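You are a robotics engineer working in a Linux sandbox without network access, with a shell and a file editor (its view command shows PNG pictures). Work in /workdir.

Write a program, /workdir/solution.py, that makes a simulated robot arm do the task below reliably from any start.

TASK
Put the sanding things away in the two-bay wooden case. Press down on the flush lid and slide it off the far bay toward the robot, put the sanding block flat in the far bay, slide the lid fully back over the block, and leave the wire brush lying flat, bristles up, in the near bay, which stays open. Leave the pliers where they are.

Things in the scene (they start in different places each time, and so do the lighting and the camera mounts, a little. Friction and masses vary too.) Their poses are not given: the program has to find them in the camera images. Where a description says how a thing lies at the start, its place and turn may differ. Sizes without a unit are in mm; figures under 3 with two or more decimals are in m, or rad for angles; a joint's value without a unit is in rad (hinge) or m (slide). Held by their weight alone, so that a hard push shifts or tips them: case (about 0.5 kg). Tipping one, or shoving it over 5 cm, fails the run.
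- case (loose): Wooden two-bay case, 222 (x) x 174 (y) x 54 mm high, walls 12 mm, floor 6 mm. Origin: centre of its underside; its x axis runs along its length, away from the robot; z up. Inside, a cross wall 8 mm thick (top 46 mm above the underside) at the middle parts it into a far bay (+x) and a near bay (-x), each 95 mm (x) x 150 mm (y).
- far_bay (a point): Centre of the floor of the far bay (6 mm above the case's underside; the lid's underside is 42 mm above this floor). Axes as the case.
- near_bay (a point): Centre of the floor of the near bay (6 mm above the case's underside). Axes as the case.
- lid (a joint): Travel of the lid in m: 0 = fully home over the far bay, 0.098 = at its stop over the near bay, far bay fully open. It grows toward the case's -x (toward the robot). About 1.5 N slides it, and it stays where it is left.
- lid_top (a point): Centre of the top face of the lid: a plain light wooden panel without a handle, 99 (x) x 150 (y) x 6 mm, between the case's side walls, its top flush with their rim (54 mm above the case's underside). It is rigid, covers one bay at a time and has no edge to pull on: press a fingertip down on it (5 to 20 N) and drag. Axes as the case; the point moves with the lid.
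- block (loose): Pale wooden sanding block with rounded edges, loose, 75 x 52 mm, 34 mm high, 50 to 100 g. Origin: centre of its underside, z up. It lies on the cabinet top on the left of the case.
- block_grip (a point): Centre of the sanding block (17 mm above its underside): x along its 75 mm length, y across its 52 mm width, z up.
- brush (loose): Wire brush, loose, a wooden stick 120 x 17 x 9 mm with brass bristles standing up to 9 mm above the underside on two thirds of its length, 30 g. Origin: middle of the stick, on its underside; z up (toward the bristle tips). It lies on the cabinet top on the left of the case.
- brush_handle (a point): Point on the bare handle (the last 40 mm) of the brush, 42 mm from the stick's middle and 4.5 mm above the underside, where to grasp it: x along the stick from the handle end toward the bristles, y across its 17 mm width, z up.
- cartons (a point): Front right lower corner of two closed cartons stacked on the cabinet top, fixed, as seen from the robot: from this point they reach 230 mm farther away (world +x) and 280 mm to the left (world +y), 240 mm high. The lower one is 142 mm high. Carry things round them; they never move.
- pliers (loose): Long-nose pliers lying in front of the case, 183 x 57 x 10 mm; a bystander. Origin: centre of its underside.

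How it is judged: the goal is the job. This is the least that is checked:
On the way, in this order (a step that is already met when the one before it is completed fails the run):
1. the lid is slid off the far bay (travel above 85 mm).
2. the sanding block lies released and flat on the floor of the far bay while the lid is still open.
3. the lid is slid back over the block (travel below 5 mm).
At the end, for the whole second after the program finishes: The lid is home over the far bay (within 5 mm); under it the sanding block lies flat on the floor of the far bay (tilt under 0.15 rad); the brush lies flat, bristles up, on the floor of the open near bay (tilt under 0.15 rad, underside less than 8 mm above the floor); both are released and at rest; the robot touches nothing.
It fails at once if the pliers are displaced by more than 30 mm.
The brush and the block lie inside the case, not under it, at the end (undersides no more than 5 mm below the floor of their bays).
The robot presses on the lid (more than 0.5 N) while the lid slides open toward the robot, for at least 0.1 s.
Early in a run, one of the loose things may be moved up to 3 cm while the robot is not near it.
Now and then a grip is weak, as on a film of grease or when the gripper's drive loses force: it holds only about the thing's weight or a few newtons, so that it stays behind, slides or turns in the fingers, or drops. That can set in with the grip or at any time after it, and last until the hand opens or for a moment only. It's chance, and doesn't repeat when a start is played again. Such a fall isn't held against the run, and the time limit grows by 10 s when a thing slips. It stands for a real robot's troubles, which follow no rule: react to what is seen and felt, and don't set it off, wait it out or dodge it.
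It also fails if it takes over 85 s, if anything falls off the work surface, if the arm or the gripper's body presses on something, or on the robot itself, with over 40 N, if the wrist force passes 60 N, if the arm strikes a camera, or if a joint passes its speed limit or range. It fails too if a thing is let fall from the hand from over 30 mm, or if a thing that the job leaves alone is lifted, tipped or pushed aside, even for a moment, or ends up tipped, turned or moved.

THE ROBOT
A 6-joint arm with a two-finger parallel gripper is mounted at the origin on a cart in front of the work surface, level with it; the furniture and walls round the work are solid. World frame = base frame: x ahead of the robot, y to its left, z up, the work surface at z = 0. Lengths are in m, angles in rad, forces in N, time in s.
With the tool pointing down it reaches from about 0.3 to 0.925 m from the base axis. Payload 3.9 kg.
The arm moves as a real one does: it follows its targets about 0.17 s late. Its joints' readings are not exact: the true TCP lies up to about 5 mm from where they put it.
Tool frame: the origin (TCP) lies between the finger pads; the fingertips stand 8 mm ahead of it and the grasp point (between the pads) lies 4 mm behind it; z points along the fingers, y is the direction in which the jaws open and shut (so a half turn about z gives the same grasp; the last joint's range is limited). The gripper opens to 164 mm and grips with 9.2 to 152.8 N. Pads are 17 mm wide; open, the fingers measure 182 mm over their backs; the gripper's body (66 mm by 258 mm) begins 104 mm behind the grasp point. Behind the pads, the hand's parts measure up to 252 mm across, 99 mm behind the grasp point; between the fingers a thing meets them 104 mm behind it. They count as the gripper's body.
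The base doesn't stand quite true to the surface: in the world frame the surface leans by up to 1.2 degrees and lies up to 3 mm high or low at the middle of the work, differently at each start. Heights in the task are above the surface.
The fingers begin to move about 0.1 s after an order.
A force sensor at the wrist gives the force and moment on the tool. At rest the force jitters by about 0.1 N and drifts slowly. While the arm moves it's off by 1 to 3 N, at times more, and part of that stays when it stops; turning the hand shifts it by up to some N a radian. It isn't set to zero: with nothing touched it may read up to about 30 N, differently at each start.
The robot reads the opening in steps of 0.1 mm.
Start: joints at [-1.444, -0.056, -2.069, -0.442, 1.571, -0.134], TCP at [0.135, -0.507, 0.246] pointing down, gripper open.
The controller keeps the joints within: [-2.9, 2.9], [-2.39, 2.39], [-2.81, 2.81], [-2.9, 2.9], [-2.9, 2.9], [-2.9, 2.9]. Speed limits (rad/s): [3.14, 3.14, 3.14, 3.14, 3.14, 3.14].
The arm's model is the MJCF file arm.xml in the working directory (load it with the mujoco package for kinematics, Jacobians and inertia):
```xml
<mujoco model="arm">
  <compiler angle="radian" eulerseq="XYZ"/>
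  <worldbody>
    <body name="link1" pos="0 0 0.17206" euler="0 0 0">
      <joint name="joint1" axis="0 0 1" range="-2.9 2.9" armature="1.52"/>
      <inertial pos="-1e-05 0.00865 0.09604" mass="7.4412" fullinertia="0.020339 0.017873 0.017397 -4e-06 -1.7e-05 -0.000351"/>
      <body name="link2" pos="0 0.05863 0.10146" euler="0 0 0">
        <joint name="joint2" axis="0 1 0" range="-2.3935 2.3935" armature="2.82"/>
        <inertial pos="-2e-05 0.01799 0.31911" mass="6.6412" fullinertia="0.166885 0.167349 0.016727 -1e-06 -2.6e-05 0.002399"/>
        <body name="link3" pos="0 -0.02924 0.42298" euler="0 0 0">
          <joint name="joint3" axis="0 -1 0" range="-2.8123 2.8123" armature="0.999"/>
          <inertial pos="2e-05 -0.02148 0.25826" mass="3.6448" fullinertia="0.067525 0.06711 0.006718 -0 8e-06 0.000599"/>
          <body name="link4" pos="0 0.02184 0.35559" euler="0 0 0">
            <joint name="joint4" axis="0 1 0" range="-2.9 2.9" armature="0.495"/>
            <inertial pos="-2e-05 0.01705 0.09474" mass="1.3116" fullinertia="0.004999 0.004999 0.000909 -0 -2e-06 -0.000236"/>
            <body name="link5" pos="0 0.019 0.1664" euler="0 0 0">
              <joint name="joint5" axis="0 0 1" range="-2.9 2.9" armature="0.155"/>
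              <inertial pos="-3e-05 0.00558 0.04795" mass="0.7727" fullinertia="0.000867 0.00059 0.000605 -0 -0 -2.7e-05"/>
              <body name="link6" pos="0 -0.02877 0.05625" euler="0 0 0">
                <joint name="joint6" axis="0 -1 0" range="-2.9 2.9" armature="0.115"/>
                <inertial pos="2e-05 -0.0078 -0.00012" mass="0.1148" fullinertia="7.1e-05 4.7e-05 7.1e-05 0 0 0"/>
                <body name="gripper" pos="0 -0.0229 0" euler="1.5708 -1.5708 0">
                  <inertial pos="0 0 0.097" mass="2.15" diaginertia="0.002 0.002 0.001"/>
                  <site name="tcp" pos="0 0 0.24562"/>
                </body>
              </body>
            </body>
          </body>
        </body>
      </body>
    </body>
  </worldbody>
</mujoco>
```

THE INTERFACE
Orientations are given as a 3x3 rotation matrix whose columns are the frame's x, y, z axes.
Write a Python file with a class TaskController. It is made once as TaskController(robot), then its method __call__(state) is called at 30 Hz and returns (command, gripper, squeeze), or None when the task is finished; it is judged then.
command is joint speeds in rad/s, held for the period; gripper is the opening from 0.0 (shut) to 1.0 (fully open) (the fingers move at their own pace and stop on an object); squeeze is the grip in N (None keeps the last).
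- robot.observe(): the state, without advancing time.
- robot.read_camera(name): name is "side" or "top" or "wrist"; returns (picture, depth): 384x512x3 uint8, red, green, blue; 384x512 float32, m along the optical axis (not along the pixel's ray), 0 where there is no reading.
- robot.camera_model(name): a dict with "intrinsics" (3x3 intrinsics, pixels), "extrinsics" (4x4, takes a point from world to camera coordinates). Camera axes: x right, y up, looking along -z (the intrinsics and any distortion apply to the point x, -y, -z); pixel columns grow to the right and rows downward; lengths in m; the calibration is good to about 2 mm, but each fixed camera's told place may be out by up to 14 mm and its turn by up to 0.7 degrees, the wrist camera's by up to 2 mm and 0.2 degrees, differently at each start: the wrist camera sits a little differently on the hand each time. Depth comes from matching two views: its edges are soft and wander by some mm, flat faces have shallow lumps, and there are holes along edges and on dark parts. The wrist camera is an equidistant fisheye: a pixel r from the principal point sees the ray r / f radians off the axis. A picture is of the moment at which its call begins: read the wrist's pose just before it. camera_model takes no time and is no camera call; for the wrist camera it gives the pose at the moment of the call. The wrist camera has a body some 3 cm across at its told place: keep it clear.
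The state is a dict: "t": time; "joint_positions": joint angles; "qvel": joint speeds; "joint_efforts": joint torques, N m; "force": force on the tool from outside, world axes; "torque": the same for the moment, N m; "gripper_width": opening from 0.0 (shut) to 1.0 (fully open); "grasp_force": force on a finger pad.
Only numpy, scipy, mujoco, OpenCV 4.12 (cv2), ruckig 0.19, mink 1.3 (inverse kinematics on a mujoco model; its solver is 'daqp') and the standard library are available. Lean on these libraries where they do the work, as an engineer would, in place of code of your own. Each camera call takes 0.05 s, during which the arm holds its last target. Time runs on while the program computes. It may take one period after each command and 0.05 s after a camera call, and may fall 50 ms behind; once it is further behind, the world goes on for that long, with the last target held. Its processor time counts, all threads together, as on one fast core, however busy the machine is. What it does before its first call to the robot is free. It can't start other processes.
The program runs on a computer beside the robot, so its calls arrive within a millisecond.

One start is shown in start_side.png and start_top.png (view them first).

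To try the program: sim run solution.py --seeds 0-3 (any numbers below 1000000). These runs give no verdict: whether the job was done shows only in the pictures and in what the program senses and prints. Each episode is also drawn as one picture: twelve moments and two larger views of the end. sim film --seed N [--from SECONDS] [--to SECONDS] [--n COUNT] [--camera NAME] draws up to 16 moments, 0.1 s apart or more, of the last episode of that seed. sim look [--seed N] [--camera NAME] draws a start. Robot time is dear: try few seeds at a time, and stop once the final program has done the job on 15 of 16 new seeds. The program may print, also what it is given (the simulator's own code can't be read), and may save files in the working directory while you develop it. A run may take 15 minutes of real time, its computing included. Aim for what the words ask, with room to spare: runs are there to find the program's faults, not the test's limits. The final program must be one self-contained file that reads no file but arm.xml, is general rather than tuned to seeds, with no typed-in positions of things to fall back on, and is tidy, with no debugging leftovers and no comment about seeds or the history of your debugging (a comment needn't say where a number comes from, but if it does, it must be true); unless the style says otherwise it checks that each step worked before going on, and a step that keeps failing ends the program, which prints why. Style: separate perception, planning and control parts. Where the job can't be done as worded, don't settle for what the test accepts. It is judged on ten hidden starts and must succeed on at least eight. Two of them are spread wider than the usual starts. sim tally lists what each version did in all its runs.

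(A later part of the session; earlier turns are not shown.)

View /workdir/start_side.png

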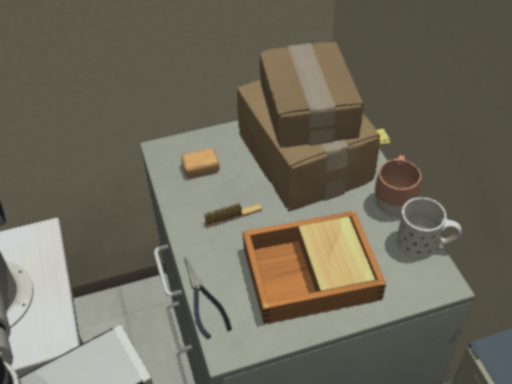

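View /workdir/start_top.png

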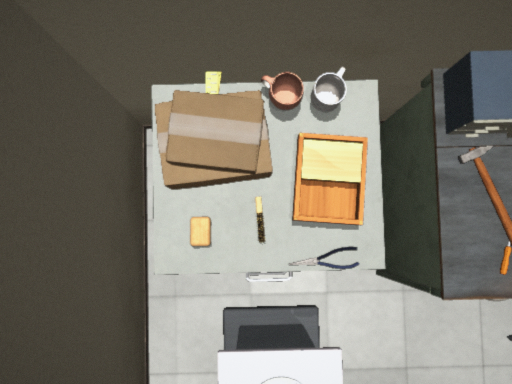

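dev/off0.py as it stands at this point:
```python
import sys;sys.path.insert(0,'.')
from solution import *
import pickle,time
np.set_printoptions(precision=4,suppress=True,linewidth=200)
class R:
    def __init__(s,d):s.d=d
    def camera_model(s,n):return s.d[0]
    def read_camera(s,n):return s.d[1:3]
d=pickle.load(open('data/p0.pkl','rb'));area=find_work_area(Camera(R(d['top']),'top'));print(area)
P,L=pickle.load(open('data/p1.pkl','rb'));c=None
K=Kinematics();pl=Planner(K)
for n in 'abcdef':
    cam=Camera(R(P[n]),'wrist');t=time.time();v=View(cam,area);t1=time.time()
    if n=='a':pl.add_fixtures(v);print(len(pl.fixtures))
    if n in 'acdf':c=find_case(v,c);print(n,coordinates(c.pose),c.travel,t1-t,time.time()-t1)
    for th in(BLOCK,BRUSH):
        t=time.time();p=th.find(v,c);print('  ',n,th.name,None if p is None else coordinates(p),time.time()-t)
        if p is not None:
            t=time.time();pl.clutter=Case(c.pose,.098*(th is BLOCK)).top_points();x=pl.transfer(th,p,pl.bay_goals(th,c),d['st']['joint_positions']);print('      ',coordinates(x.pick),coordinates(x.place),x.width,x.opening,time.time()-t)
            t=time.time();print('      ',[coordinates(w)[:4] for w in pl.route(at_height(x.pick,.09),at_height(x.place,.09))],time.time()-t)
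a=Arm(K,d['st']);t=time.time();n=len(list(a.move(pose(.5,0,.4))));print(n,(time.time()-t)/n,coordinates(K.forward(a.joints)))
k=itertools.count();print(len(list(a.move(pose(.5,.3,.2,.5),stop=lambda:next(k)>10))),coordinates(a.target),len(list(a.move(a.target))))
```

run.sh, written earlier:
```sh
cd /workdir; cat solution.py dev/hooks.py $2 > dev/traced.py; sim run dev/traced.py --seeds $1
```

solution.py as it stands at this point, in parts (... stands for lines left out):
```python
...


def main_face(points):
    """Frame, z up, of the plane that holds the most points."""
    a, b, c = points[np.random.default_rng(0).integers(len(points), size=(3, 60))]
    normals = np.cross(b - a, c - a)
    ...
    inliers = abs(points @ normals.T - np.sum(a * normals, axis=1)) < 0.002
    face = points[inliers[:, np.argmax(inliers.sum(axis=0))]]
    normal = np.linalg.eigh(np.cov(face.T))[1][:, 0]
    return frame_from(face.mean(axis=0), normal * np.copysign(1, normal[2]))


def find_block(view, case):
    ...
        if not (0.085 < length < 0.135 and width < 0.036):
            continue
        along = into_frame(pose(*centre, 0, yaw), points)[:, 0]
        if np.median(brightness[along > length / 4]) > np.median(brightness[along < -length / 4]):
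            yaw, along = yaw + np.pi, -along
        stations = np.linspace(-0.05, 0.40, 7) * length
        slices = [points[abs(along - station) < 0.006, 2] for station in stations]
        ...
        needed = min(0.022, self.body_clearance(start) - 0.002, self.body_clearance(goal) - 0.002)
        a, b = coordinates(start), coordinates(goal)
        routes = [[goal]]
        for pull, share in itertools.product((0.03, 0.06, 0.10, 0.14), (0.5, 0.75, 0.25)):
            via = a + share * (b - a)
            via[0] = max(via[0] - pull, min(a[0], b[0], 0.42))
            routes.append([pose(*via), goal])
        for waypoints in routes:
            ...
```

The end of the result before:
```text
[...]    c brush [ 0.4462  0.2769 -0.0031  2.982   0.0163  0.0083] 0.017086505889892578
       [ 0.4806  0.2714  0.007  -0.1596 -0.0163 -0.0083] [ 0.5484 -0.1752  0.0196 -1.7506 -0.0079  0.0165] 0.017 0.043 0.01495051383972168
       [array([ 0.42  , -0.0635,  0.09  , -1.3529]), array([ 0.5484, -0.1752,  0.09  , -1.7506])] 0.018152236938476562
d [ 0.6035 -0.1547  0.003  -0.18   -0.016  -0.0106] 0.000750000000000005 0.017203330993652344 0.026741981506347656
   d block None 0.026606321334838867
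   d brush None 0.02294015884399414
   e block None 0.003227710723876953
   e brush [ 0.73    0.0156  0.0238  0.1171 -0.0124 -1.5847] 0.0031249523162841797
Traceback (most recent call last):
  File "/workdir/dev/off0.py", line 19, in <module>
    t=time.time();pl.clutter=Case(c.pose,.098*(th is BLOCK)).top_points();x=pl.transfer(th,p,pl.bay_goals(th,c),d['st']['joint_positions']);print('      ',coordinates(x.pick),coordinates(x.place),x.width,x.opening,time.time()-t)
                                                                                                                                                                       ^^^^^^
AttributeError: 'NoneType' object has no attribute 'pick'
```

```bash
cd /workdir; python - <<'E'
s=open('solution.py').read()
def rep(a,b):
    global s
    assert s.count(a)==1,a
    s=s.replace(a,b)
rep('''        if np.median(brightness[along > length / 4]) > np.median(brightness[along < -length / 4]):
            yaw''','''        ahead, behind = np.median(brightness[along > length / 4]), np.median(brightness[along < -length / 4])
        if max(ahead, behind) < 1.3 * min(ahead, behind):
            continue
        if ahead > behind:
            yaw''')
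rep('''    return frame_from(face.mean(axis=0), normal * np.copysign(1, normal[2]))
''','''    frame = frame_from(face.mean(axis=0), normal * np.copysign(1, normal[2]))
    return frame if tilt(frame) > 0.08 else pose(*frame[:3, 3])
''')
rep('''of the plane that holds the most points."""''','''of the plane that holds the most points. A nearly level one is taken as level."""''')
rep('''        for pull, share in itertools.product((0.03, 0.06, 0.10, 0.14), (0.5, 0.75, 0.25)):
            via = a + share * (b - a)
''','''        for pull, turn, share in itertools.product((0.02, 0.04, 0.07, 0.10, 0.14), (1.0, 0.5), (0.5, 0.75, 0.25)):
            via = a + share * (b - a) * [1, 1, 1, turn, 1, 1]
''')
open('solution.py','w').write(s)
E
python dev/off0.py | tail -12 && bash dev/run.sh 11
```

```text
       [ 0.4806  0.2714  0.007  -0.1596 -0.0163 -0.0083] [ 0.5484 -0.1752  0.0196 -1.7506 -0.0079  0.0165] 0.017 0.043 0.016468286514282227
       [array([ 0.4314, -0.0635,  0.09  , -0.7562]), array([ 0.5484, -0.1752,  0.09  , -1.7506])] 0.039411306381225586
d [ 0.6035 -0.1547  0.003  -0.18   -0.016  -0.0106] 0.000750000000000005 0.017028093338012695 0.026288270950317383
   d block None 0.027027130126953125
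   d brush None 0.022558212280273438
   e block None 0.0032181739807128906
   e brush None 0.002227783203125
f [ 0.6028 -0.1534  0.003  -0.1809 -0.0155 -0.0099] 0.07900000000000007 0.01497793197631836 0.02873516082763672
   f block None 0.024224281311035156
   f brush None 0.022367477416992188
47 0.0001998657875872673 [ 0.5  0.   0.4 -0.  -0.   0. ]
26 [0.5    0.1896 0.2736 0.3161 0.     0.    ] 1
seed 11: ran (59.45 s, 0.05 s of it while the program computed)
  peaks (forces smoothed over 0.04 s; joint_speed as a share of its limit): {'wrist_N': 44.25, 'joint_speed': 0.58}
  printed:
    3.33 case [ 0.6073 -0.1523  0.0048 -0.1847] lid 3.4
    3.33 block (array([ 0.5206,  0.0053,  0.0011, -0.7825, -0.018 ,  0.0018]), 'margin -163.8', 'z -0.7')
    3.33 brush (array([ 0.4457,  0.2767, -0.003 ,  2.9439,  0.016 ,  0.0084]), 'margin -326.3', 'z -0.7')
    4.73 case [ 0.6056 -0.1543  0.0036 -0.1779] lid 1.9
    11.18 case [ 0.6026 -0.154   0.0036 -0.1792] lid 98.3
    12.33 block (array([ 0.5207,  0.0053,  0.0011, -0.7884, -0.018 ,  0.0027]), 'margin -158.6', 'z 0.7')
      plan 0.04s [ 0.7856 -0.1726 -0.0183] [-0.1774 -0.1859 -0.0101] 0.075 0.101 clr [0.03   0.03   0.0084]
    15.6 s: the block slips in the fingers.
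    16.7 s: attempt 1 to put the block away failed: the grip on the block did not hold.
    18.07 block (array([ 0.5219,  0.006 ,  0.001 , -0.7847, -0.0184,  0.0031]), 'margin -157.6', 'z 0.6')
      plan 0.04s [ 0.7893 -0.173  -0.0187] [-0.1774 -0.1859 -0.0101] 0.075 0.101 clr [0.03   0.03   0.0089]
    27.43 case [ 0.602  -0.1536  0.0035 -0.1794] lid 97.0
    27.43 block (array([ 0.654 , -0.1651,  0.0098,  1.4336,  0.0106, -0.0155]), 'margin 18.1', 'z 5.3')
    27.62 case [ 0.602  -0.1537  0.0036 -0.1793] lid 97.3
    33.93 case [ 0.6058 -0.1542  0.0036 -0.188 ] lid 1.8
    35.62 brush (array([ 0.4496,  0.2776, -0.0014,  2.991 ,  0.0165,  0.0038]), 'margin -330.8', 'z 2.7')
      plan 0.02s [-0.1506 -0.0165 -0.0038] [-1.759  -0.0099  0.0164] 0.017 0.043 clr [0.03 0.03 0.02]
    38.8 s: attempt 1 to put the brush away failed: the hand ran into something.
    40.77 brush (array([ 0.4494,  0.279 , -0.0015,  2.9628,  0.0167,  0.0037]), 'margin -330.4', 'z 2.6')
      plan 0.02s [-0.1788 -0.0167 -0.0037] [-1.759  -0.0099  0.0164] 0.017 0.043 clr [0.03 0.03 0.02]
    44.0 s: attempt 2 to put the brush away failed: the hand ran into something.
    45.95 brush (array([ 0.4496,  0.2789, -0.0016,  2.9662,  0.0167,  0.0035]), 'margin -330.6', 'z 2.5')
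      plan 0.01s [-0.1754 -0.0167 -0.0035] [-1.759  -0.0099  0.0164] 0.017 0.043 clr [0.03 0.03 0.02]
    57.92 case [ 0.6009 -0.1541  0.0036 -0.1933] lid 2.0
    57.92 brush (array([ 0.5503, -0.145 ,  0.0079,  1.3703,  0.0097, -0.0163]), 'margin 14.1', 'z 5.2')
    58.1 case [ 0.6011 -0.1543  0.0036 -0.198 ] lid 1.8
    Done: the block is under the closed lid and the brush lies in the near bay.
    id 387671 max shift 6.1 {232, 1956, 2023}
seed 11 drawn, picture: /workdir/pics/film_3_11.png
1 run
```

View /workdir/pics/film_3_11.png

```bash
cd /workdir; cat > dev/log.py <<'E'
import sys,pickle,numpy as np
D=pickle.load(open(f'data/r{sys.argv[1]}.pkl','rb'));L=np.array(D['log'])
for a in sys.argv[2:]:
    t0,t1,k=map(float,a.split(','));print('t | target xyz yaw | hand | force | width grip')
    for r in L[(L[:,0]>=t0)&(L[:,0]<=t1)][::int(k)]: print('%.2f | %.1f %.1f %.1f %.2f | %.1f %.1f %.1f | %.1f %.1f %.1f | %.1f %.1f'%(r[0],*r[1:4]*1e3,r[4],*r[5:8]*1e3,*r[8:11],r[11]*1e3,r[12]))
    print([s for s in D['shift'] if t0<=s[0]<=t1])
E
python dev/log.py 387671 6,10.2,3 13.5,16.7,3 21,26,4 29,33,3 37.5,39,1 47.5,57,4
```

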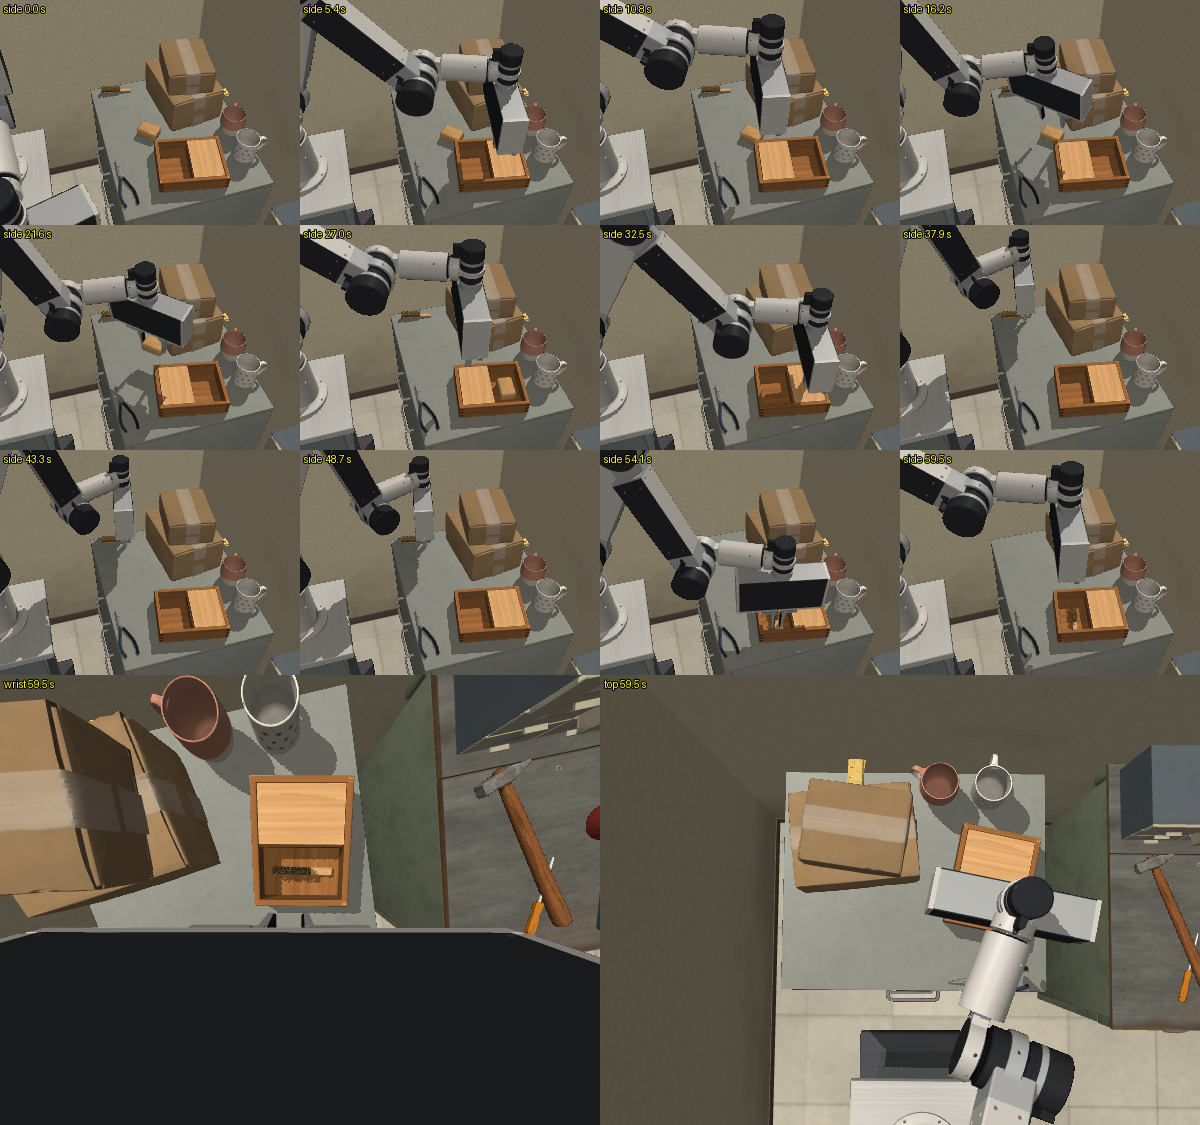

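```text
t | target xyz yaw | hand | force | width grip
6.02 | 651.6 -162.0 71.4 -0.18 | 652.1 -162.3 74.1 | -0.1 -0.4 -1.4 | 0.4 0.0
6.12 | 651.6 -162.0 71.4 -0.18 | 652.2 -162.2 72.6 | 0.1 -0.2 0.0 | 0.4 0.0
6.22 | 651.6 -162.0 71.4 -0.18 | 652.3 -162.2 72.3 | 0.1 -0.1 0.1 | 0.4 0.0
6.32 | 651.6 -162.0 70.6 -0.18 | 652.2 -162.2 72.2 | -0.1 -0.0 -0.0 | 0.4 0.0
6.42 | 651.6 -162.0 69.4 -0.18 | 652.2 -162.2 71.9 | 0.0 0.2 -0.1 | 0.4 0.0
6.52 | 651.6 -162.0 68.2 -0.18 | 652.1 -162.2 70.9 | -0.0 0.1 -0.1 | 0.4 0.0
6.62 | 651.6 -162.0 67.0 -0.18 | 652.1 -162.1 69.8 | -0.3 0.4 -0.1 | 0.4 0.0
6.72 | 651.6 -162.0 65.8 -0.18 | 652.0 -162.1 68.5 | 0.3 0.2 -0.4 | 0.4 0.0
6.82 | 651.6 -162.0 64.6 -0.18 | 652.0 -162.1 67.3 | -0.0 0.7 -0.3 | 0.4 0.0
6.92 | 651.6 -162.0 63.4 -0.18 | 652.0 -162.1 66.1 | 0.4 -0.3 0.3 | 0.4 0.0
7.02 | 651.6 -162.0 62.2 -0.18 | 652.0 -162.1 64.9 | -0.3 -0.0 0.0 | 0.4 0.0
7.12 | 651.6 -161.9 63.1 -0.18 | 652.7 -162.3 64.5 | -1.1 2.1 8.3 | 0.4 4.3
7.22 | 651.6 -161.9 63.0 -0.18 | 652.8 -162.3 64.5 | -1.4 1.3 7.3 | 0.4 3.6
7.32 | 651.3 -161.8 63.0 -0.18 | 652.8 -162.3 64.5 | -1.6 1.0 7.4 | 0.4 3.7
7.42 | 648.3 -161.2 62.9 -0.18 | 652.9 -162.3 64.5 | -0.4 0.6 7.3 | 0.4 3.7
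7.52 | 642.4 -160.2 62.8 -0.18 | 652.3 -162.2 64.5 | 1.3 -1.1 9.6 | 0.4 4.8
7.62 | 634.5 -158.8 62.7 -0.18 | 649.1 -161.5 64.5 | 1.3 -2.1 9.9 | 0.4 5.0
7.72 | 626.6 -157.5 62.6 -0.18 | 643.2 -160.4 64.4 | 1.6 -1.6 10.6 | 0.4 5.2
7.82 | 618.8 -156.1 62.5 -0.18 | 636.0 -159.0 64.3 | 1.9 -1.0 11.6 | 0.4 5.3
7.92 | 610.9 -154.7 62.5 -0.18 | 628.3 -157.6 64.2 | 0.9 -0.3 9.2 | 0.4 5.3
8.02 | 603.0 -153.3 62.4 -0.18 | 620.5 -156.1 64.1 | 1.4 0.2 10.4 | 0.4 5.3
8.12 | 595.1 -151.8 62.3 -0.18 | 612.6 -154.6 64.1 | 2.0 0.2 10.6 | 0.4 5.3
8.22 | 587.3 -150.4 62.2 -0.18 | 604.8 -153.1 64.0 | 2.0 0.5 11.7 | 0.4 5.4
8.32 | 579.4 -149.0 62.1 -0.18 | 597.0 -151.6 63.9 | 2.2 0.2 11.1 | 0.4 5.4
8.42 | 572.3 -147.7 62.1 -0.18 | 589.1 -150.2 63.8 | 1.5 0.7 10.9 | 0.4 5.4
8.52 | 567.7 -146.8 62.0 -0.18 | 581.5 -148.7 63.7 | 2.0 0.6 10.0 | 0.4 5.5
8.62 | 564.6 -146.2 62.0 -0.18 | 575.1 -147.5 63.6 | 1.4 0.9 11.8 | 0.4 5.6
8.72 | 562.7 -145.8 62.1 -0.18 | 570.5 -146.6 63.6 | 1.3 1.7 10.6 | 0.4 5.5
8.82 | 561.4 -145.5 62.1 -0.18 | 567.3 -146.0 63.5 | 1.4 1.0 11.0 | 0.4 5.4
8.92 | 560.2 -145.2 62.1 -0.18 | 565.2 -145.6 63.5 | 1.5 0.4 10.7 | 0.4 5.2
9.02 | 559.0 -145.0 62.2 -0.18 | 563.7 -145.3 63.5 | 1.5 0.1 9.9 | 0.4 5.1
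9.12 | 557.8 -144.8 62.2 -0.18 | 562.4 -145.1 63.5 | 1.5 -0.1 9.9 | 0.4 5.0
9.22 | 556.6 -144.6 62.2 -0.18 | 561.2 -144.8 63.5 | 1.9 0.0 10.1 | 0.4 4.9
9.32 | 555.5 -144.3 62.2 -0.18 | 559.9 -144.6 63.5 | 1.6 0.7 9.6 | 0.4 4.8
9.42 | 554.3 -144.1 62.2 -0.18 | 558.7 -144.4 63.4 | 1.8 0.6 9.6 | 0.4 4.8
9.52 | 553.1 -143.8 62.2 -0.18 | 557.5 -144.1 63.4 | 1.9 0.4 9.1 | 0.4 4.7
9.62 | 556.4 -144.4 62.2 -0.18 | 556.4 -144.0 63.4 | 3.1 -0.7 7.4 | 0.4 3.7
9.72 | 556.4 -144.4 64.5 -0.18 | 555.8 -143.9 63.4 | 0.3 0.3 8.5 | 0.4 4.1
9.82 | 556.4 -144.4 75.6 -0.18 | 556.2 -144.0 63.4 | 0.2 1.9 6.4 | 0.4 3.6
9.92 | 556.4 -144.4 85.7 -0.18 | 555.2 -143.6 66.5 | -1.6 -0.7 -1.9 | 0.4 0.0
10.02 | 556.4 -144.4 87.2 -0.18 | 556.1 -144.0 76.4 | 0.2 -0.4 0.8 | 0.4 0.0
10.12 | 555.5 -144.0 89.5 -0.18 | 556.8 -144.2 83.9 | 0.9 0.1 1.5 | 0.4 0.0
[]
t | target xyz yaw | hand | force | width grip
13.52 | 520.4 5.4 66.7 0.79 | 520.4 5.7 82.6 | -0.7 -0.4 1.2 | 101.0 0.0
13.62 | 520.4 5.4 46.9 0.79 | 522.3 5.3 77.9 | -0.5 0.3 1.6 | 101.0 0.0
13.72 | 520.4 5.4 27.9 0.79 | 522.7 5.2 64.1 | -0.7 0.1 1.5 | 101.0 0.0
13.82 | 520.4 5.4 18.5 0.79 | 522.6 5.1 45.9 | -1.6 1.3 0.6 | 101.0 0.0
13.92 | 520.4 5.4 17.8 0.79 | 522.0 5.2 29.9 | 0.4 0.9 -1.8 | 101.0 0.0
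14.02 | 520.4 5.4 17.8 0.79 | 521.6 5.2 21.8 | 0.1 1.1 -0.8 | 101.0 0.0
14.12 | 520.4 5.4 17.8 0.79 | 521.5 5.3 19.4 | -0.3 0.4 -0.2 | 101.0 0.0
14.22 | 520.4 5.4 17.8 0.79 | 521.5 5.3 18.8 | -0.1 0.2 -0.0 | 101.0 0.0
14.32 | 520.4 5.4 17.8 0.79 | 521.3 5.3 18.6 | -0.0 0.3 -0.0 | 101.0 0.0
14.42 | 520.4 5.4 17.8 0.79 | 521.2 5.3 18.4 | -0.2 0.3 0.2 | 99.3 0.0
14.52 | 520.4 5.4 17.8 0.79 | 521.1 5.3 18.3 | -0.1 0.1 0.1 | 87.2 0.0
14.62 | 520.4 5.4 17.8 0.79 | 521.0 5.3 18.2 | 0.6 -0.8 0.1 | 72.8 23.2
14.72 | 520.4 5.4 17.8 0.79 | 521.1 5.3 18.2 | -0.5 0.5 1.1 | 72.6 34.9
14.92 | 520.4 5.4 19.4 0.79 | 521.0 5.3 18.2 | -0.1 0.4 0.4 | 73.0 2.1
15.02 | 520.4 5.4 29.4 0.79 | 521.0 5.3 18.3 | 0.4 0.1 -0.6 | 73.1 1.9
15.12 | 520.4 5.4 48.9 0.79 | 520.2 5.5 21.8 | 0.2 0.3 -1.4 | 73.1 1.9
15.27 | 520.4 5.4 71.6 0.79 | 519.9 5.5 39.5 | -1.1 -0.0 0.6 | 64.9 0.6
15.37 | 520.4 5.4 88.0 0.79 | 519.7 5.5 53.9 | -1.4 0.7 -1.8 | 35.2 0.0
15.47 | 520.4 5.4 94.5 0.79 | 520.2 5.5 71.9 | -0.5 -0.8 0.4 | 7.7 0.0
15.57 | 520.4 5.4 95.0 0.79 | 520.4 5.4 85.7 | -0.6 0.4 1.5 | 0.9 0.0
15.67 | 520.4 5.4 95.0 0.79 | 520.3 5.4 92.1 | 0.0 0.6 1.3 | 0.4 0.0
15.77 | 520.4 5.4 95.0 0.79 | 520.3 5.4 94.0 | -0.0 -0.2 0.3 | 5.5 0.0
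15.87 | 520.4 5.4 95.0 0.79 | 520.4 5.4 94.5 | 0.1 -0.0 0.1 | 19.0 0.0
15.97 | 520.4 5.4 95.0 0.79 | 520.5 5.4 94.8 | 0.1 0.0 -0.1 | 33.7 0.0
16.07 | 520.4 5.4 95.0 0.79 | 520.6 5.4 95.0 | 0.1 0.1 0.0 | 48.6 0.0
16.17 | 520.4 5.4 95.0 0.79 | 520.8 5.3 95.2 | -0.0 0.2 -0.1 | 63.5 0.0
16.27 | 520.4 5.4 95.0 0.79 | 520.8 5.3 95.3 | 0.1 0.0 -0.2 | 78.3 0.0
16.37 | 520.4 5.4 95.1 0.79 | 520.9 5.3 95.3 | 0.1 0.2 -0.0 | 85.9 0.0
16.47 | 520.4 5.4 100.0 0.79 | 520.9 5.3 95.4 | -0.2 0.3 -0.1 | 86.9 0.0
16.57 | 520.4 5.4 109.8 0.79 | 520.7 5.3 96.7 | 0.2 -0.1 -1.1 | 87.0 0.0
16.67 | 520.4 5.4 113.0 0.79 | 520.7 5.3 102.8 | -1.2 0.9 -0.3 | 87.0 0.0
[(14.83, 0.7, 2023), (15.15, 6.1, 2023)]
t | target xyz yaw | hand | force | width grip
21.00 | 521.6 6.2 78.1 0.79 | 521.0 6.2 43.5 | -0.8 -0.5 -1.4 | 72.6 34.9
21.13 | 521.6 6.2 93.4 0.79 | 521.1 6.2 65.8 | -0.5 -0.4 0.2 | 72.6 34.9
21.32 | 521.7 6.1 95.0 0.79 | 521.5 6.1 89.2 | 0.2 -0.5 0.6 | 72.6 34.9
21.45 | 524.4 1.1 95.0 0.76 | 521.4 6.1 93.5 | -0.3 0.2 0.1 | 72.6 34.9
21.63 | 533.6 -16.0 95.0 0.66 | 524.1 2.2 95.2 | -0.7 1.6 -0.5 | 72.6 34.9
21.77 | 548.1 -42.8 95.0 0.51 | 530.4 -9.4 95.3 | -1.8 1.2 -0.7 | 72.6 34.9
21.95 | 560.6 -65.9 95.0 0.38 | 545.4 -37.1 95.3 | -1.5 1.3 0.2 | 72.6 34.9
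22.08 | 566.6 -77.1 95.0 0.31 | 556.0 -56.7 95.3 | -0.8 -0.4 -0.9 | 72.6 34.9
22.27 | 567.3 -78.3 95.0 0.31 | 565.2 -74.2 95.3 | 0.2 -0.7 -1.2 | 72.6 34.9
22.40 | 570.0 -81.1 95.0 0.29 | 567.1 -77.5 95.3 | 0.1 -0.1 -1.1 | 72.6 34.9
22.58 | 584.2 -95.0 95.0 0.21 | 570.2 -80.7 95.6 | -1.3 0.9 -0.8 | 72.6 34.9
22.72 | 609.8 -120.3 95.0 0.07 | 579.8 -89.9 95.7 | -1.6 0.7 -2.6 | 72.6 34.9
22.90 | 635.6 -145.7 95.0 -0.08 | 605.6 -115.4 95.8 | -1.6 -0.1 -1.5 | 72.6 34.9
23.03 | 650.0 -160.0 95.0 -0.16 | 626.4 -135.9 95.7 | -1.1 1.0 -0.7 | 72.6 34.9
23.22 | 652.9 -162.8 95.0 -0.18 | 647.1 -156.7 95.7 | -0.2 -1.2 -1.4 | 72.6 34.9
23.35 | 652.9 -162.8 95.0 -0.18 | 652.0 -161.6 95.5 | 0.6 0.3 -0.4 | 72.6 34.9
23.53 | 652.9 -162.8 92.3 -0.18 | 653.2 -162.7 95.5 | -0.1 0.5 -0.9 | 72.6 34.9
23.67 | 652.9 -162.8 80.5 -0.18 | 653.5 -162.9 93.8 | -0.7 0.4 0.0 | 72.6 34.9
23.80 | 652.9 -162.8 67.2 -0.18 | 654.4 -163.3 86.2 | -0.6 0.7 0.4 | 72.6 34.9
23.93 | 652.9 -162.8 53.8 -0.18 | 653.7 -163.1 73.1 | 0.0 0.5 -0.5 | 72.6 34.9
24.07 | 652.9 -162.8 40.5 -0.18 | 653.5 -163.1 59.7 | 0.9 0.8 -1.7 | 72.6 34.9
24.20 | 652.9 -162.8 32.5 -0.18 | 653.5 -163.1 46.5 | -0.1 -0.2 -1.5 | 72.6 34.9
24.33 | 652.9 -162.8 32.1 -0.18 | 653.1 -163.0 36.2 | -0.6 -0.3 -2.3 | 72.6 34.9
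24.47 | 652.9 -162.8 32.1 -0.18 | 653.3 -163.0 33.1 | -0.4 0.6 -0.8 | 72.6 34.9
24.60 | 652.9 -162.8 32.1 -0.18 | 653.5 -163.1 32.8 | -0.2 0.1 -0.6 | 72.6 34.9
24.73 | 652.9 -162.8 30.9 -0.18 | 653.5 -163.1 32.7 | -0.1 -0.1 0.1 | 72.6 34.9
24.87 | 652.9 -162.8 29.3 -0.18 | 653.5 -163.1 32.0 | -0.3 -0.3 -0.0 | 72.6 34.9
25.00 | 652.9 -162.8 27.7 -0.18 | 653.4 -163.1 30.4 | -0.4 -0.1 0.1 | 72.6 34.9
25.13 | 652.9 -162.8 26.1 -0.18 | 653.4 -163.1 28.7 | 0.3 -0.1 -0.1 | 72.6 34.9
25.27 | 652.9 -162.8 24.5 -0.18 | 653.4 -163.1 27.1 | 0.2 -0.6 0.1 | 72.6 34.9
25.40 | 652.9 -162.8 26.1 -0.18 | 653.9 -163.3 26.8 | -1.3 0.6 7.3 | 72.6 35.0
25.53 | 652.9 -162.8 26.1 -0.18 | 653.6 -163.1 26.4 | -0.1 -0.3 1.1 | 81.8 0.0
25.67 | 652.9 -162.8 28.4 -0.18 | 653.3 -163.1 26.1 | 0.0 -0.1 0.8 | 86.7 0.0
25.80 | 652.9 -162.8 50.2 -0.18 | 653.0 -162.9 27.3 | 0.6 0.4 -0.7 | 87.0 0.0
25.93 | 652.9 -162.8 86.9 -0.18 | 652.0 -162.6 40.8 | 0.0 0.4 -2.4 | 87.0 0.0
[(21.17, 0.7, 1956), (21.48, 0.7, 1956), (21.8, 0.7, 1956), (22.12, 0.7, 1956), (22.43, 0.7, 1956), (22.75, 0.7, 1956), (23.07, 0.7, 1956), (23.38, 0.7, 1956)]
t | target xyz yaw | hand | force | width grip
29.00 | 554.1 -144.4 69.8 -0.18 | 554.5 -144.6 70.8 | -0.2 0.1 0.2 | 0.4 0.0
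29.10 | 554.1 -144.4 69.8 -0.18 | 554.7 -144.7 70.5 | -0.3 -0.1 0.0 | 0.4 0.0
29.20 | 554.1 -144.4 69.4 -0.18 | 554.7 -144.7 70.4 | -0.0 -0.1 0.1 | 0.4 0.0
29.30 | 554.1 -144.4 68.2 -0.18 | 554.7 -144.7 70.3 | 0.2 0.1 0.1 | 0.4 0.0
29.40 | 554.1 -144.4 67.0 -0.18 | 554.7 -144.7 69.6 | 0.1 -0.1 -0.0 | 0.4 0.0
29.50 | 554.1 -144.4 65.8 -0.18 | 554.6 -144.6 68.5 | -0.1 -0.1 0.2 | 0.4 0.0
29.60 | 554.1 -144.4 64.6 -0.18 | 554.6 -144.6 67.3 | 0.2 -0.3 -0.1 | 0.4 0.0
29.70 | 554.1 -144.4 63.4 -0.18 | 554.6 -144.6 66.1 | 0.1 -0.1 -0.1 | 0.4 0.0
29.80 | 554.1 -144.4 62.2 -0.18 | 554.6 -144.6 64.9 | 0.2 0.5 0.2 | 0.4 0.0
29.90 | 554.1 -144.4 61.0 -0.18 | 554.6 -144.6 63.7 | 0.5 0.1 0.2 | 0.4 0.0
30.00 | 554.2 -144.3 62.2 -0.18 | 555.5 -144.8 63.4 | -0.5 3.4 10.5 | 0.4 5.2
30.10 | 554.2 -144.2 62.2 -0.18 | 555.5 -144.9 63.4 | -0.9 3.1 8.6 | 0.4 4.3
30.20 | 554.5 -144.2 62.2 -0.18 | 555.5 -144.8 63.4 | -0.9 3.0 8.7 | 0.4 4.3
30.30 | 557.5 -144.6 62.3 -0.18 | 555.5 -144.8 63.4 | -1.0 3.1 8.7 | 0.4 4.3
30.40 | 563.4 -145.6 62.4 -0.18 | 556.3 -145.0 63.4 | -1.4 3.5 10.7 | 0.4 5.5
30.50 | 571.3 -146.9 62.6 -0.18 | 559.7 -145.6 63.5 | -2.7 2.5 9.9 | 0.4 5.2
30.60 | 579.2 -148.3 62.7 -0.18 | 565.6 -146.7 63.5 | -2.0 1.8 9.1 | 0.4 4.8
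30.70 | 587.1 -149.7 62.9 -0.18 | 572.7 -148.1 63.6 | -1.9 0.5 9.3 | 0.4 4.5
30.80 | 594.9 -151.1 63.0 -0.18 | 580.4 -149.5 63.7 | -3.0 -0.0 7.5 | 0.4 4.3
30.90 | 602.8 -152.6 63.1 -0.18 | 588.1 -151.0 63.8 | -0.9 -0.0 8.8 | 0.4 4.2
31.00 | 610.7 -154.0 63.2 -0.18 | 595.9 -152.5 63.9 | -1.3 -0.4 8.6 | 0.4 4.1
31.10 | 618.5 -155.5 63.3 -0.18 | 603.8 -154.0 64.0 | -2.1 0.9 7.5 | 0.4 4.0
31.20 | 626.4 -156.9 63.4 -0.18 | 611.6 -155.5 64.1 | -2.2 0.3 7.8 | 0.4 3.9
31.30 | 633.7 -158.2 63.5 -0.18 | 619.4 -156.9 64.2 | -1.7 0.1 8.1 | 0.4 3.9
31.40 | 638.7 -159.2 63.5 -0.18 | 627.2 -158.4 64.3 | -1.5 -0.8 7.5 | 0.4 3.8
31.50 | 641.9 -159.8 63.6 -0.18 | 633.8 -159.6 64.3 | -1.3 -0.3 7.5 | 0.4 3.8
31.60 | 644.0 -160.2 63.6 -0.18 | 638.6 -160.6 64.4 | -1.9 -0.3 7.8 | 0.4 3.8
31.70 | 645.4 -160.5 63.5 -0.18 | 641.9 -161.2 64.4 | -1.5 -0.3 7.8 | 0.4 3.8
31.80 | 646.6 -160.7 63.5 -0.18 | 644.1 -161.6 64.4 | -1.5 -0.3 8.4 | 0.4 3.9
31.90 | 647.8 -160.9 63.5 -0.18 | 645.7 -161.9 64.5 | -1.8 -0.4 7.7 | 0.4 3.9
32.00 | 648.9 -161.2 63.5 -0.18 | 646.9 -162.2 64.5 | -1.3 -0.6 8.0 | 0.4 4.0
32.10 | 650.1 -161.4 63.5 -0.18 | 648.2 -162.4 64.5 | -1.7 0.2 8.3 | 0.4 4.0
32.20 | 651.3 -161.6 63.5 -0.18 | 649.4 -162.6 64.5 | -2.0 -0.3 8.3 | 0.4 4.1
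32.30 | 652.5 -161.9 63.5 -0.18 | 650.6 -162.9 64.5 | -4.5 0.6 9.4 | 0.4 4.6
32.40 | 651.1 -161.6 64.2 -0.18 | 651.6 -163.0 64.5 | -4.1 0.4 11.1 | 0.4 5.4
32.50 | 651.1 -161.6 72.7 -0.18 | 651.7 -163.0 64.5 | -2.2 0.1 10.7 | 0.4 5.5
32.60 | 651.1 -161.6 84.7 -0.18 | 650.1 -162.5 65.4 | -0.4 0.2 -3.4 | 0.4 0.0
32.70 | 651.1 -161.6 88.5 -0.18 | 650.2 -162.3 73.9 | -0.8 0.5 -2.0 | 0.4 0.0
32.80 | 650.4 -161.4 89.1 -0.18 | 651.5 -162.4 83.7 | -0.1 0.2 1.3 | 0.4 0.0
32.90 | 641.0 -158.7 97.2 -0.18 | 651.4 -162.2 87.7 | 0.4 0.3 -0.5 | 0.4 0.0
33.00 | 617.7 -152.0 117.4 -0.18 | 648.5 -161.1 91.9 | 2.4 0.1 -1.7 | 0.4 0.0
[]
t | target xyz yaw | hand | force | width grip
37.50 | 484.1 272.4 12.7 -0.15 | 485.1 272.9 13.8 | 0.1 -0.2 0.1 | 43.1 0.0
37.53 | 484.1 272.4 12.7 -0.15 | 485.0 272.9 13.7 | -0.1 -0.2 0.1 | 43.1 0.0
37.57 | 484.1 272.4 12.7 -0.15 | 485.0 272.9 13.6 | -0.0 -0.1 0.4 | 43.1 0.0
37.60 | 484.1 272.4 12.7 -0.15 | 485.0 272.8 13.6 | 0.1 -0.1 0.2 | 43.1 0.0
37.63 | 484.1 272.4 12.3 -0.15 | 484.9 272.8 13.5 | 0.1 0.0 -0.0 | 43.1 0.0
37.67 | 484.1 272.4 11.9 -0.15 | 484.9 272.8 13.4 | 0.0 0.0 -0.2 | 43.1 0.0
37.70 | 484.1 272.4 11.5 -0.15 | 484.8 272.8 13.4 | -0.1 0.0 -0.2 | 43.1 0.0
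37.73 | 484.1 272.4 11.1 -0.15 | 484.8 272.8 13.3 | -0.1 -0.3 0.1 | 43.1 0.0
37.77 | 484.1 272.4 10.7 -0.15 | 484.8 272.7 13.1 | -0.1 -0.2 -0.0 | 43.1 0.0
37.80 | 484.1 272.4 10.3 -0.15 | 484.8 272.7 12.8 | 0.2 0.0 0.0 | 43.1 0.0
37.83 | 484.1 272.4 9.9 -0.15 | 484.7 272.7 12.5 | -0.5 0.3 0.0 | 43.1 0.0
37.87 | 484.1 272.4 9.5 -0.15 | 484.7 272.7 12.1 | 0.1 0.3 -0.2 | 43.1 0.0
37.90 | 484.1 272.4 9.1 -0.15 | 484.7 272.7 11.7 | -0.2 0.1 0.3 | 43.1 0.0
37.93 | 484.1 272.4 8.7 -0.15 | 484.7 272.7 11.3 | -0.3 -0.1 -0.1 | 43.1 0.0
37.97 | 484.1 272.4 8.3 -0.15 | 484.6 272.7 10.9 | -0.3 -0.0 0.1 | 43.1 0.0
38.00 | 484.1 272.4 7.9 -0.15 | 484.6 272.6 10.5 | -0.3 0.0 0.1 | 43.1 0.0
38.03 | 484.1 272.4 7.5 -0.15 | 484.6 272.6 10.1 | -0.6 -0.1 0.3 | 43.1 0.0
38.07 | 484.1 272.4 7.1 -0.15 | 484.6 272.6 9.7 | -0.3 0.0 0.1 | 43.1 0.0
38.10 | 484.1 272.4 6.7 -0.15 | 484.6 272.6 9.3 | -0.4 0.0 -0.3 | 43.1 0.0
38.13 | 484.1 272.4 6.3 -0.15 | 484.6 272.6 8.9 | 0.0 -0.2 -0.5 | 43.1 0.0
38.17 | 484.1 272.4 5.9 -0.15 | 484.6 272.6 8.5 | -0.1 -0.1 -0.4 | 43.1 0.0
38.20 | 484.1 272.4 5.5 -0.15 | 484.6 272.6 8.1 | -0.1 -0.4 -0.4 | 43.1 0.0
38.23 | 484.1 272.4 5.1 -0.15 | 484.6 272.6 7.7 | -0.6 0.1 -0.4 | 43.1 0.0
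38.27 | 484.1 272.4 4.7 -0.15 | 484.6 272.6 7.3 | -0.5 0.1 -0.3 | 43.1 0.0
38.30 | 484.1 272.4 4.3 -0.15 | 484.6 272.6 6.9 | 0.0 -0.1 -0.4 | 43.1 0.0
38.33 | 484.1 272.4 3.9 -0.15 | 484.6 272.6 6.5 | 0.2 0.4 -0.4 | 43.1 0.0
38.37 | 484.1 272.4 5.3 -0.15 | 484.6 272.6 6.1 | -1.5 -1.1 4.4 | 43.1 3.6
38.40 | 484.1 272.4 5.4 -0.15 | 484.7 272.7 6.0 | -18.4 -8.8 30.5 | 42.9 15.3
38.43 | 484.7 272.7 6.0 -0.15 | 484.7 272.7 6.0 | -22.9 -10.5 37.3 | 42.9 18.8
38.47 | 484.7 272.7 6.0 -0.15 | 484.7 272.7 6.0 | -19.5 -8.8 32.5 | 42.9 16.4
38.50 | 484.7 272.7 6.0 -0.15 | 484.7 272.6 6.0 | -19.2 -8.6 32.3 | 42.9 16.2
38.53 | 484.7 272.7 6.0 -0.15 | 484.7 272.7 6.0 | -19.4 -8.5 32.0 | 42.9 16.1
38.57 | 484.7 272.7 6.0 -0.15 | 484.7 272.6 6.0 | -18.0 -8.0 28.8 | 42.9 14.5
38.60 | 484.7 272.7 6.0 -0.15 | 484.7 272.7 6.0 | -17.2 -7.7 27.2 | 42.9 13.7
38.63 | 484.7 272.7 6.0 -0.15 | 484.7 272.6 6.0 | -16.9 -7.6 26.6 | 42.9 13.2
38.67 | 484.7 272.7 6.0 -0.15 | 484.7 272.6 6.0 | -16.7 -7.6 25.9 | 42.9 13.0
38.70 | 484.7 272.7 6.0 -0.15 | 484.7 272.6 6.0 | -16.6 -7.4 25.6 | 42.9 12.8
38.73 | 484.7 272.7 6.0 -0.15 | 484.7 272.6 6.0 | -16.4 -7.4 25.2 | 42.9 12.6
38.77 | 484.7 272.7 6.0 -0.15 | 484.7 272.6 6.0 | -16.4 -7.3 25.1 | 42.9 12.5
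38.80 | 484.7 272.7 6.0 -0.15 | 484.7 272.6 6.0 | -16.4 -7.3 25.0 | 42.9 12.5
38.83 | 484.7 272.7 6.1 -0.15 | 484.7 272.6 6.0 | -16.2 -7.2 24.9 | 42.9 12.4
38.87 | 484.7 272.7 6.7 -0.15 | 484.7 272.6 6.0 | -16.2 -7.3 24.8 | 42.9 12.4
38.90 | 484.7 272.7 8.3 -0.15 | 484.7 272.6 6.0 | -16.1 -7.1 24.8 | 42.9 12.4
38.93 | 484.7 272.7 11.4 -0.15 | 484.7 272.6 6.0 | -15.2 -6.8 22.1 | 42.9 11.1
38.97 | 484.7 272.7 16.1 -0.15 | 484.6 272.6 6.1 | -9.6 -4.1 10.1 | 42.9 5.2
39.00 | 484.7 272.7 22.3 -0.15 | 484.6 272.6 6.3 | 0.5 -0.5 -0.7 | 42.9 0.0
[]
t | target xyz yaw | hand | force | width grip
47.50 | 484.0 272.9 12.5 -0.18 | 485.2 273.7 28.2 | -0.7 2.7 -1.6 | 43.1 0.0
47.63 | 484.0 272.9 12.5 -0.18 | 484.7 273.5 16.2 | 0.2 -0.0 -1.0 | 43.1 0.0
47.77 | 484.0 272.9 12.5 -0.18 | 484.9 273.4 13.9 | 0.0 -0.2 0.0 | 43.1 0.0
47.90 | 484.0 272.9 12.5 -0.18 | 484.8 273.3 13.4 | 0.2 0.1 -0.1 | 43.1 0.0
48.03 | 484.0 272.9 11.3 -0.18 | 484.7 273.2 13.2 | -0.2 -0.1 0.1 | 43.1 0.0
48.17 | 484.0 272.9 9.7 -0.18 | 484.6 273.2 12.3 | 0.0 0.1 -0.3 | 43.1 0.0
48.30 | 484.0 272.9 8.1 -0.18 | 484.5 273.1 10.7 | -0.4 -0.7 0.4 | 43.1 0.0
48.43 | 484.0 272.9 6.5 -0.18 | 484.5 273.1 9.1 | -0.1 -0.1 0.3 | 43.1 0.0
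48.57 | 484.0 272.9 4.9 -0.18 | 484.5 273.1 7.5 | 0.0 -0.4 -0.0 | 43.1 0.0
48.70 | 484.0 272.9 5.2 -0.18 | 484.5 273.1 6.0 | -10.5 -5.2 18.0 | 42.9 8.4
48.83 | 484.0 272.9 6.2 -0.18 | 484.6 273.1 6.0 | -22.2 -9.9 37.2 | 42.9 18.6
48.97 | 484.0 272.9 6.2 -0.18 | 484.4 273.1 6.1 | 1.4 0.7 4.7 | 42.9 2.2
49.10 | 484.0 272.9 6.2 -0.18 | 484.2 273.2 6.1 | 0.9 2.9 4.1 | 37.9 1.9
49.23 | 484.0 272.9 6.2 -0.18 | 484.1 273.1 6.1 | 0.2 2.7 3.0 | 19.6 1.3
49.37 | 484.0 272.9 6.2 -0.18 | 484.0 273.0 6.1 | 0.3 1.2 1.7 | 16.5 40.0
49.60 | 484.0 272.9 10.1 -0.18 | 484.0 272.7 6.2 | -0.2 0.0 -0.1 | 16.5 39.9
49.73 | 484.0 272.9 30.0 -0.18 | 483.9 272.6 8.6 | -0.2 -0.3 -1.0 | 16.5 39.9
49.92 | 484.0 272.9 59.6 -0.18 | 484.6 272.9 29.0 | 1.2 -0.4 -1.1 | 16.5 39.9
50.05 | 484.0 272.9 78.5 -0.18 | 484.4 272.8 49.1 | -0.9 0.4 -0.5 | 16.5 39.9
50.23 | 484.0 272.9 81.8 -0.18 | 485.1 273.1 75.6 | 1.1 -0.3 1.2 | 16.5 39.9
50.37 | 482.9 269.0 81.8 -0.19 | 484.6 272.9 80.8 | -0.2 -0.1 0.5 | 16.5 39.9
50.55 | 477.2 249.0 81.8 -0.26 | 483.7 268.6 82.2 | 1.0 0.9 0.7 | 16.5 39.9
50.68 | 467.0 212.9 81.8 -0.39 | 479.9 256.0 82.2 | 2.1 3.2 1.0 | 16.5 39.9
50.87 | 455.6 172.9 81.8 -0.53 | 469.0 216.6 82.1 | -2.2 -1.6 0.7 | 16.5 39.9
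51.00 | 444.3 132.9 81.8 -0.67 | 460.9 186.8 82.3 | 2.3 -0.6 -2.0 | 16.5 39.9
51.18 | 433.0 93.1 81.8 -0.81 | 446.9 137.7 82.2 | -3.2 -0.8 1.1 | 16.5 39.9
51.32 | 424.2 61.8 81.8 -0.92 | 438.4 107.1 82.3 | -1.2 0.7 -0.1 | 16.5 39.9
51.50 | 420.3 48.1 81.8 -0.96 | 426.6 66.7 82.2 | -3.6 -2.0 -1.8 | 16.5 39.9
51.63 | 420.0 47.0 81.8 -0.97 | 422.5 53.1 82.2 | -1.7 0.1 0.5 | 16.5 39.9
51.82 | 424.1 39.8 81.8 -0.99 | 420.9 47.4 82.2 | -0.6 -0.5 -0.2 | 16.5 39.9
51.95 | 438.0 15.4 81.8 -1.08 | 422.6 42.7 82.0 | -1.9 2.3 -0.7 | 16.5 39.9
52.13 | 459.8 -23.0 81.8 -1.21 | 437.8 17.4 82.5 | -0.2 -0.1 -1.5 | 16.5 39.9
52.27 | 482.6 -63.0 81.8 -1.35 | 452.8 -9.0 82.3 | -0.3 0.4 -0.7 | 16.5 39.9
52.45 | 505.3 -103.0 81.8 -1.49 | 480.6 -57.2 82.6 | 0.6 -1.7 -0.9 | 16.5 39.9
52.58 | 527.6 -142.1 81.8 -1.63 | 497.7 -88.0 82.3 | -2.0 2.7 -0.6 | 16.5 39.9
52.77 | 542.9 -169.1 81.8 -1.73 | 525.2 -135.9 82.6 | 0.2 -2.2 0.5 | 16.5 39.9
52.90 | 548.3 -178.6 81.8 -1.76 | 537.8 -159.0 82.4 | 0.5 -2.0 -0.6 | 16.5 39.9
53.08 | 548.4 -178.8 81.8 -1.76 | 547.2 -176.1 82.3 | 0.5 -1.6 -0.6 | 16.5 39.9
53.22 | 548.4 -178.8 80.6 -1.76 | 548.5 -178.2 82.2 | -0.7 -0.4 -0.2 | 16.5 39.9
53.35 | 548.4 -178.8 70.6 -1.76 | 548.7 -178.6 81.3 | -1.1 0.2 0.5 | 16.5 39.9
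53.48 | 548.4 -178.8 57.2 -1.76 | 550.0 -179.3 75.6 | -1.4 -0.5 1.0 | 16.5 39.9
53.62 | 548.4 -178.8 43.9 -1.76 | 549.4 -179.1 63.1 | -0.1 0.1 0.4 | 16.5 39.9
53.75 | 548.4 -178.8 30.7 -1.76 | 549.2 -179.1 49.8 | -0.5 -0.7 -0.3 | 16.5 39.9
53.88 | 548.4 -178.8 23.9 -1.76 | 549.1 -179.0 36.7 | -0.5 -0.2 -1.5 | 16.5 39.9
54.02 | 548.4 -178.8 23.6 -1.76 | 548.8 -178.9 27.2 | -0.3 0.3 -1.3 | 16.5 39.9
54.15 | 548.4 -178.8 23.6 -1.76 | 548.9 -179.0 24.6 | -0.2 -0.4 -0.5 | 16.5 39.9
54.28 | 548.4 -178.8 23.6 -1.76 | 549.1 -179.1 24.3 | -0.4 -0.2 -0.0 | 16.5 39.9
54.42 | 548.4 -178.8 22.4 -1.76 | 549.0 -179.1 24.2 | -0.1 0.2 -0.1 | 16.5 39.9
54.55 | 548.4 -178.8 20.8 -1.76 | 549.0 -179.1 23.4 | -0.1 -0.1 0.0 | 16.5 39.9
54.68 | 548.4 -178.8 19.2 -1.76 | 549.0 -179.1 21.9 | 0.4 -0.2 0.2 | 16.5 39.9
54.82 | 548.4 -178.8 17.6 -1.76 | 548.9 -179.0 20.3 | 0.1 0.3 -0.1 | 16.5 39.9
54.95 | 548.4 -178.8 16.0 -1.76 | 548.9 -179.0 18.7 | 0.1 -0.2 -0.2 | 16.5 39.9
55.08 | 548.4 -178.8 14.4 -1.76 | 548.9 -179.0 17.1 | -0.1 -0.0 0.0 | 16.5 39.9
55.22 | 548.4 -178.8 15.0 -1.76 | 549.0 -179.1 15.6 | -6.5 3.0 13.7 | 16.5 42.1
55.35 | 548.4 -178.8 15.0 -1.76 | 549.6 -179.5 15.6 | -4.6 1.8 13.0 | 16.5 41.0
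55.48 | 548.4 -178.8 15.1 -1.76 | 549.7 -179.5 15.6 | 3.1 -0.2 7.2 | 27.1 3.5
55.62 | 548.4 -178.8 25.1 -1.76 | 549.5 -179.4 15.7 | 2.8 -0.3 3.1 | 28.8 1.4
55.75 | 548.4 -178.8 58.1 -1.76 | 547.4 -178.5 20.2 | 0.2 1.3 -1.6 | 29.0 0.0
55.88 | 548.4 -178.8 95.6 -1.76 | 547.4 -178.5 43.7 | -0.4 0.3 -2.1 | 29.0 0.0
56.02 | 548.4 -178.8 112.1 -1.76 | 548.6 -179.0 78.9 | -0.3 0.2 1.1 | 29.0 0.0
56.15 | 548.4 -178.8 113.0 -1.76 | 549.0 -179.2 103.6 | 0.6 -1.3 2.5 | 29.0 0.0
56.28 | 547.5 -177.3 115.5 -1.72 | 548.4 -178.9 111.0 | 0.1 0.2 1.4 | 29.0 0.0
56.42 | 544.3 -172.2 124.2 -1.58 | 547.3 -178.4 113.7 | -0.1 -1.1 0.0 | 29.0 0.0
56.55 | 539.2 -163.8 138.2 -1.36 | 545.4 -175.4 120.6 | 0.4 -0.1 -0.8 | 29.0 0.0
56.68 | 533.6 -154.8 153.3 -1.12 | 541.7 -168.7 132.9 | 0.6 1.8 0.7 | 29.0 0.0
56.82 | 528.1 -145.9 168.5 -0.88 | 535.9 -159.9 146.7 | 1.0 -0.6 0.0 | 29.0 0.0
56.95 | 522.5 -136.9 183.6 -0.64 | 530.2 -150.9 161.4 | -0.1 1.1 0.6 | 29.0 0.0
[(49.48, 0.7, 232), (49.8, 0.7, 232), (50.12, 0.6, 232), (50.43, 0.7, 232), (50.75, 0.7, 232), (51.07, 0.7, 232), (51.38, 0.7, 232), (51.7, 0.7, 232), (52.02, 0.7, 232), (52.33, 0.7, 232), (52.65, 0.7, 232), (52.97, 0.8, 232)]
```

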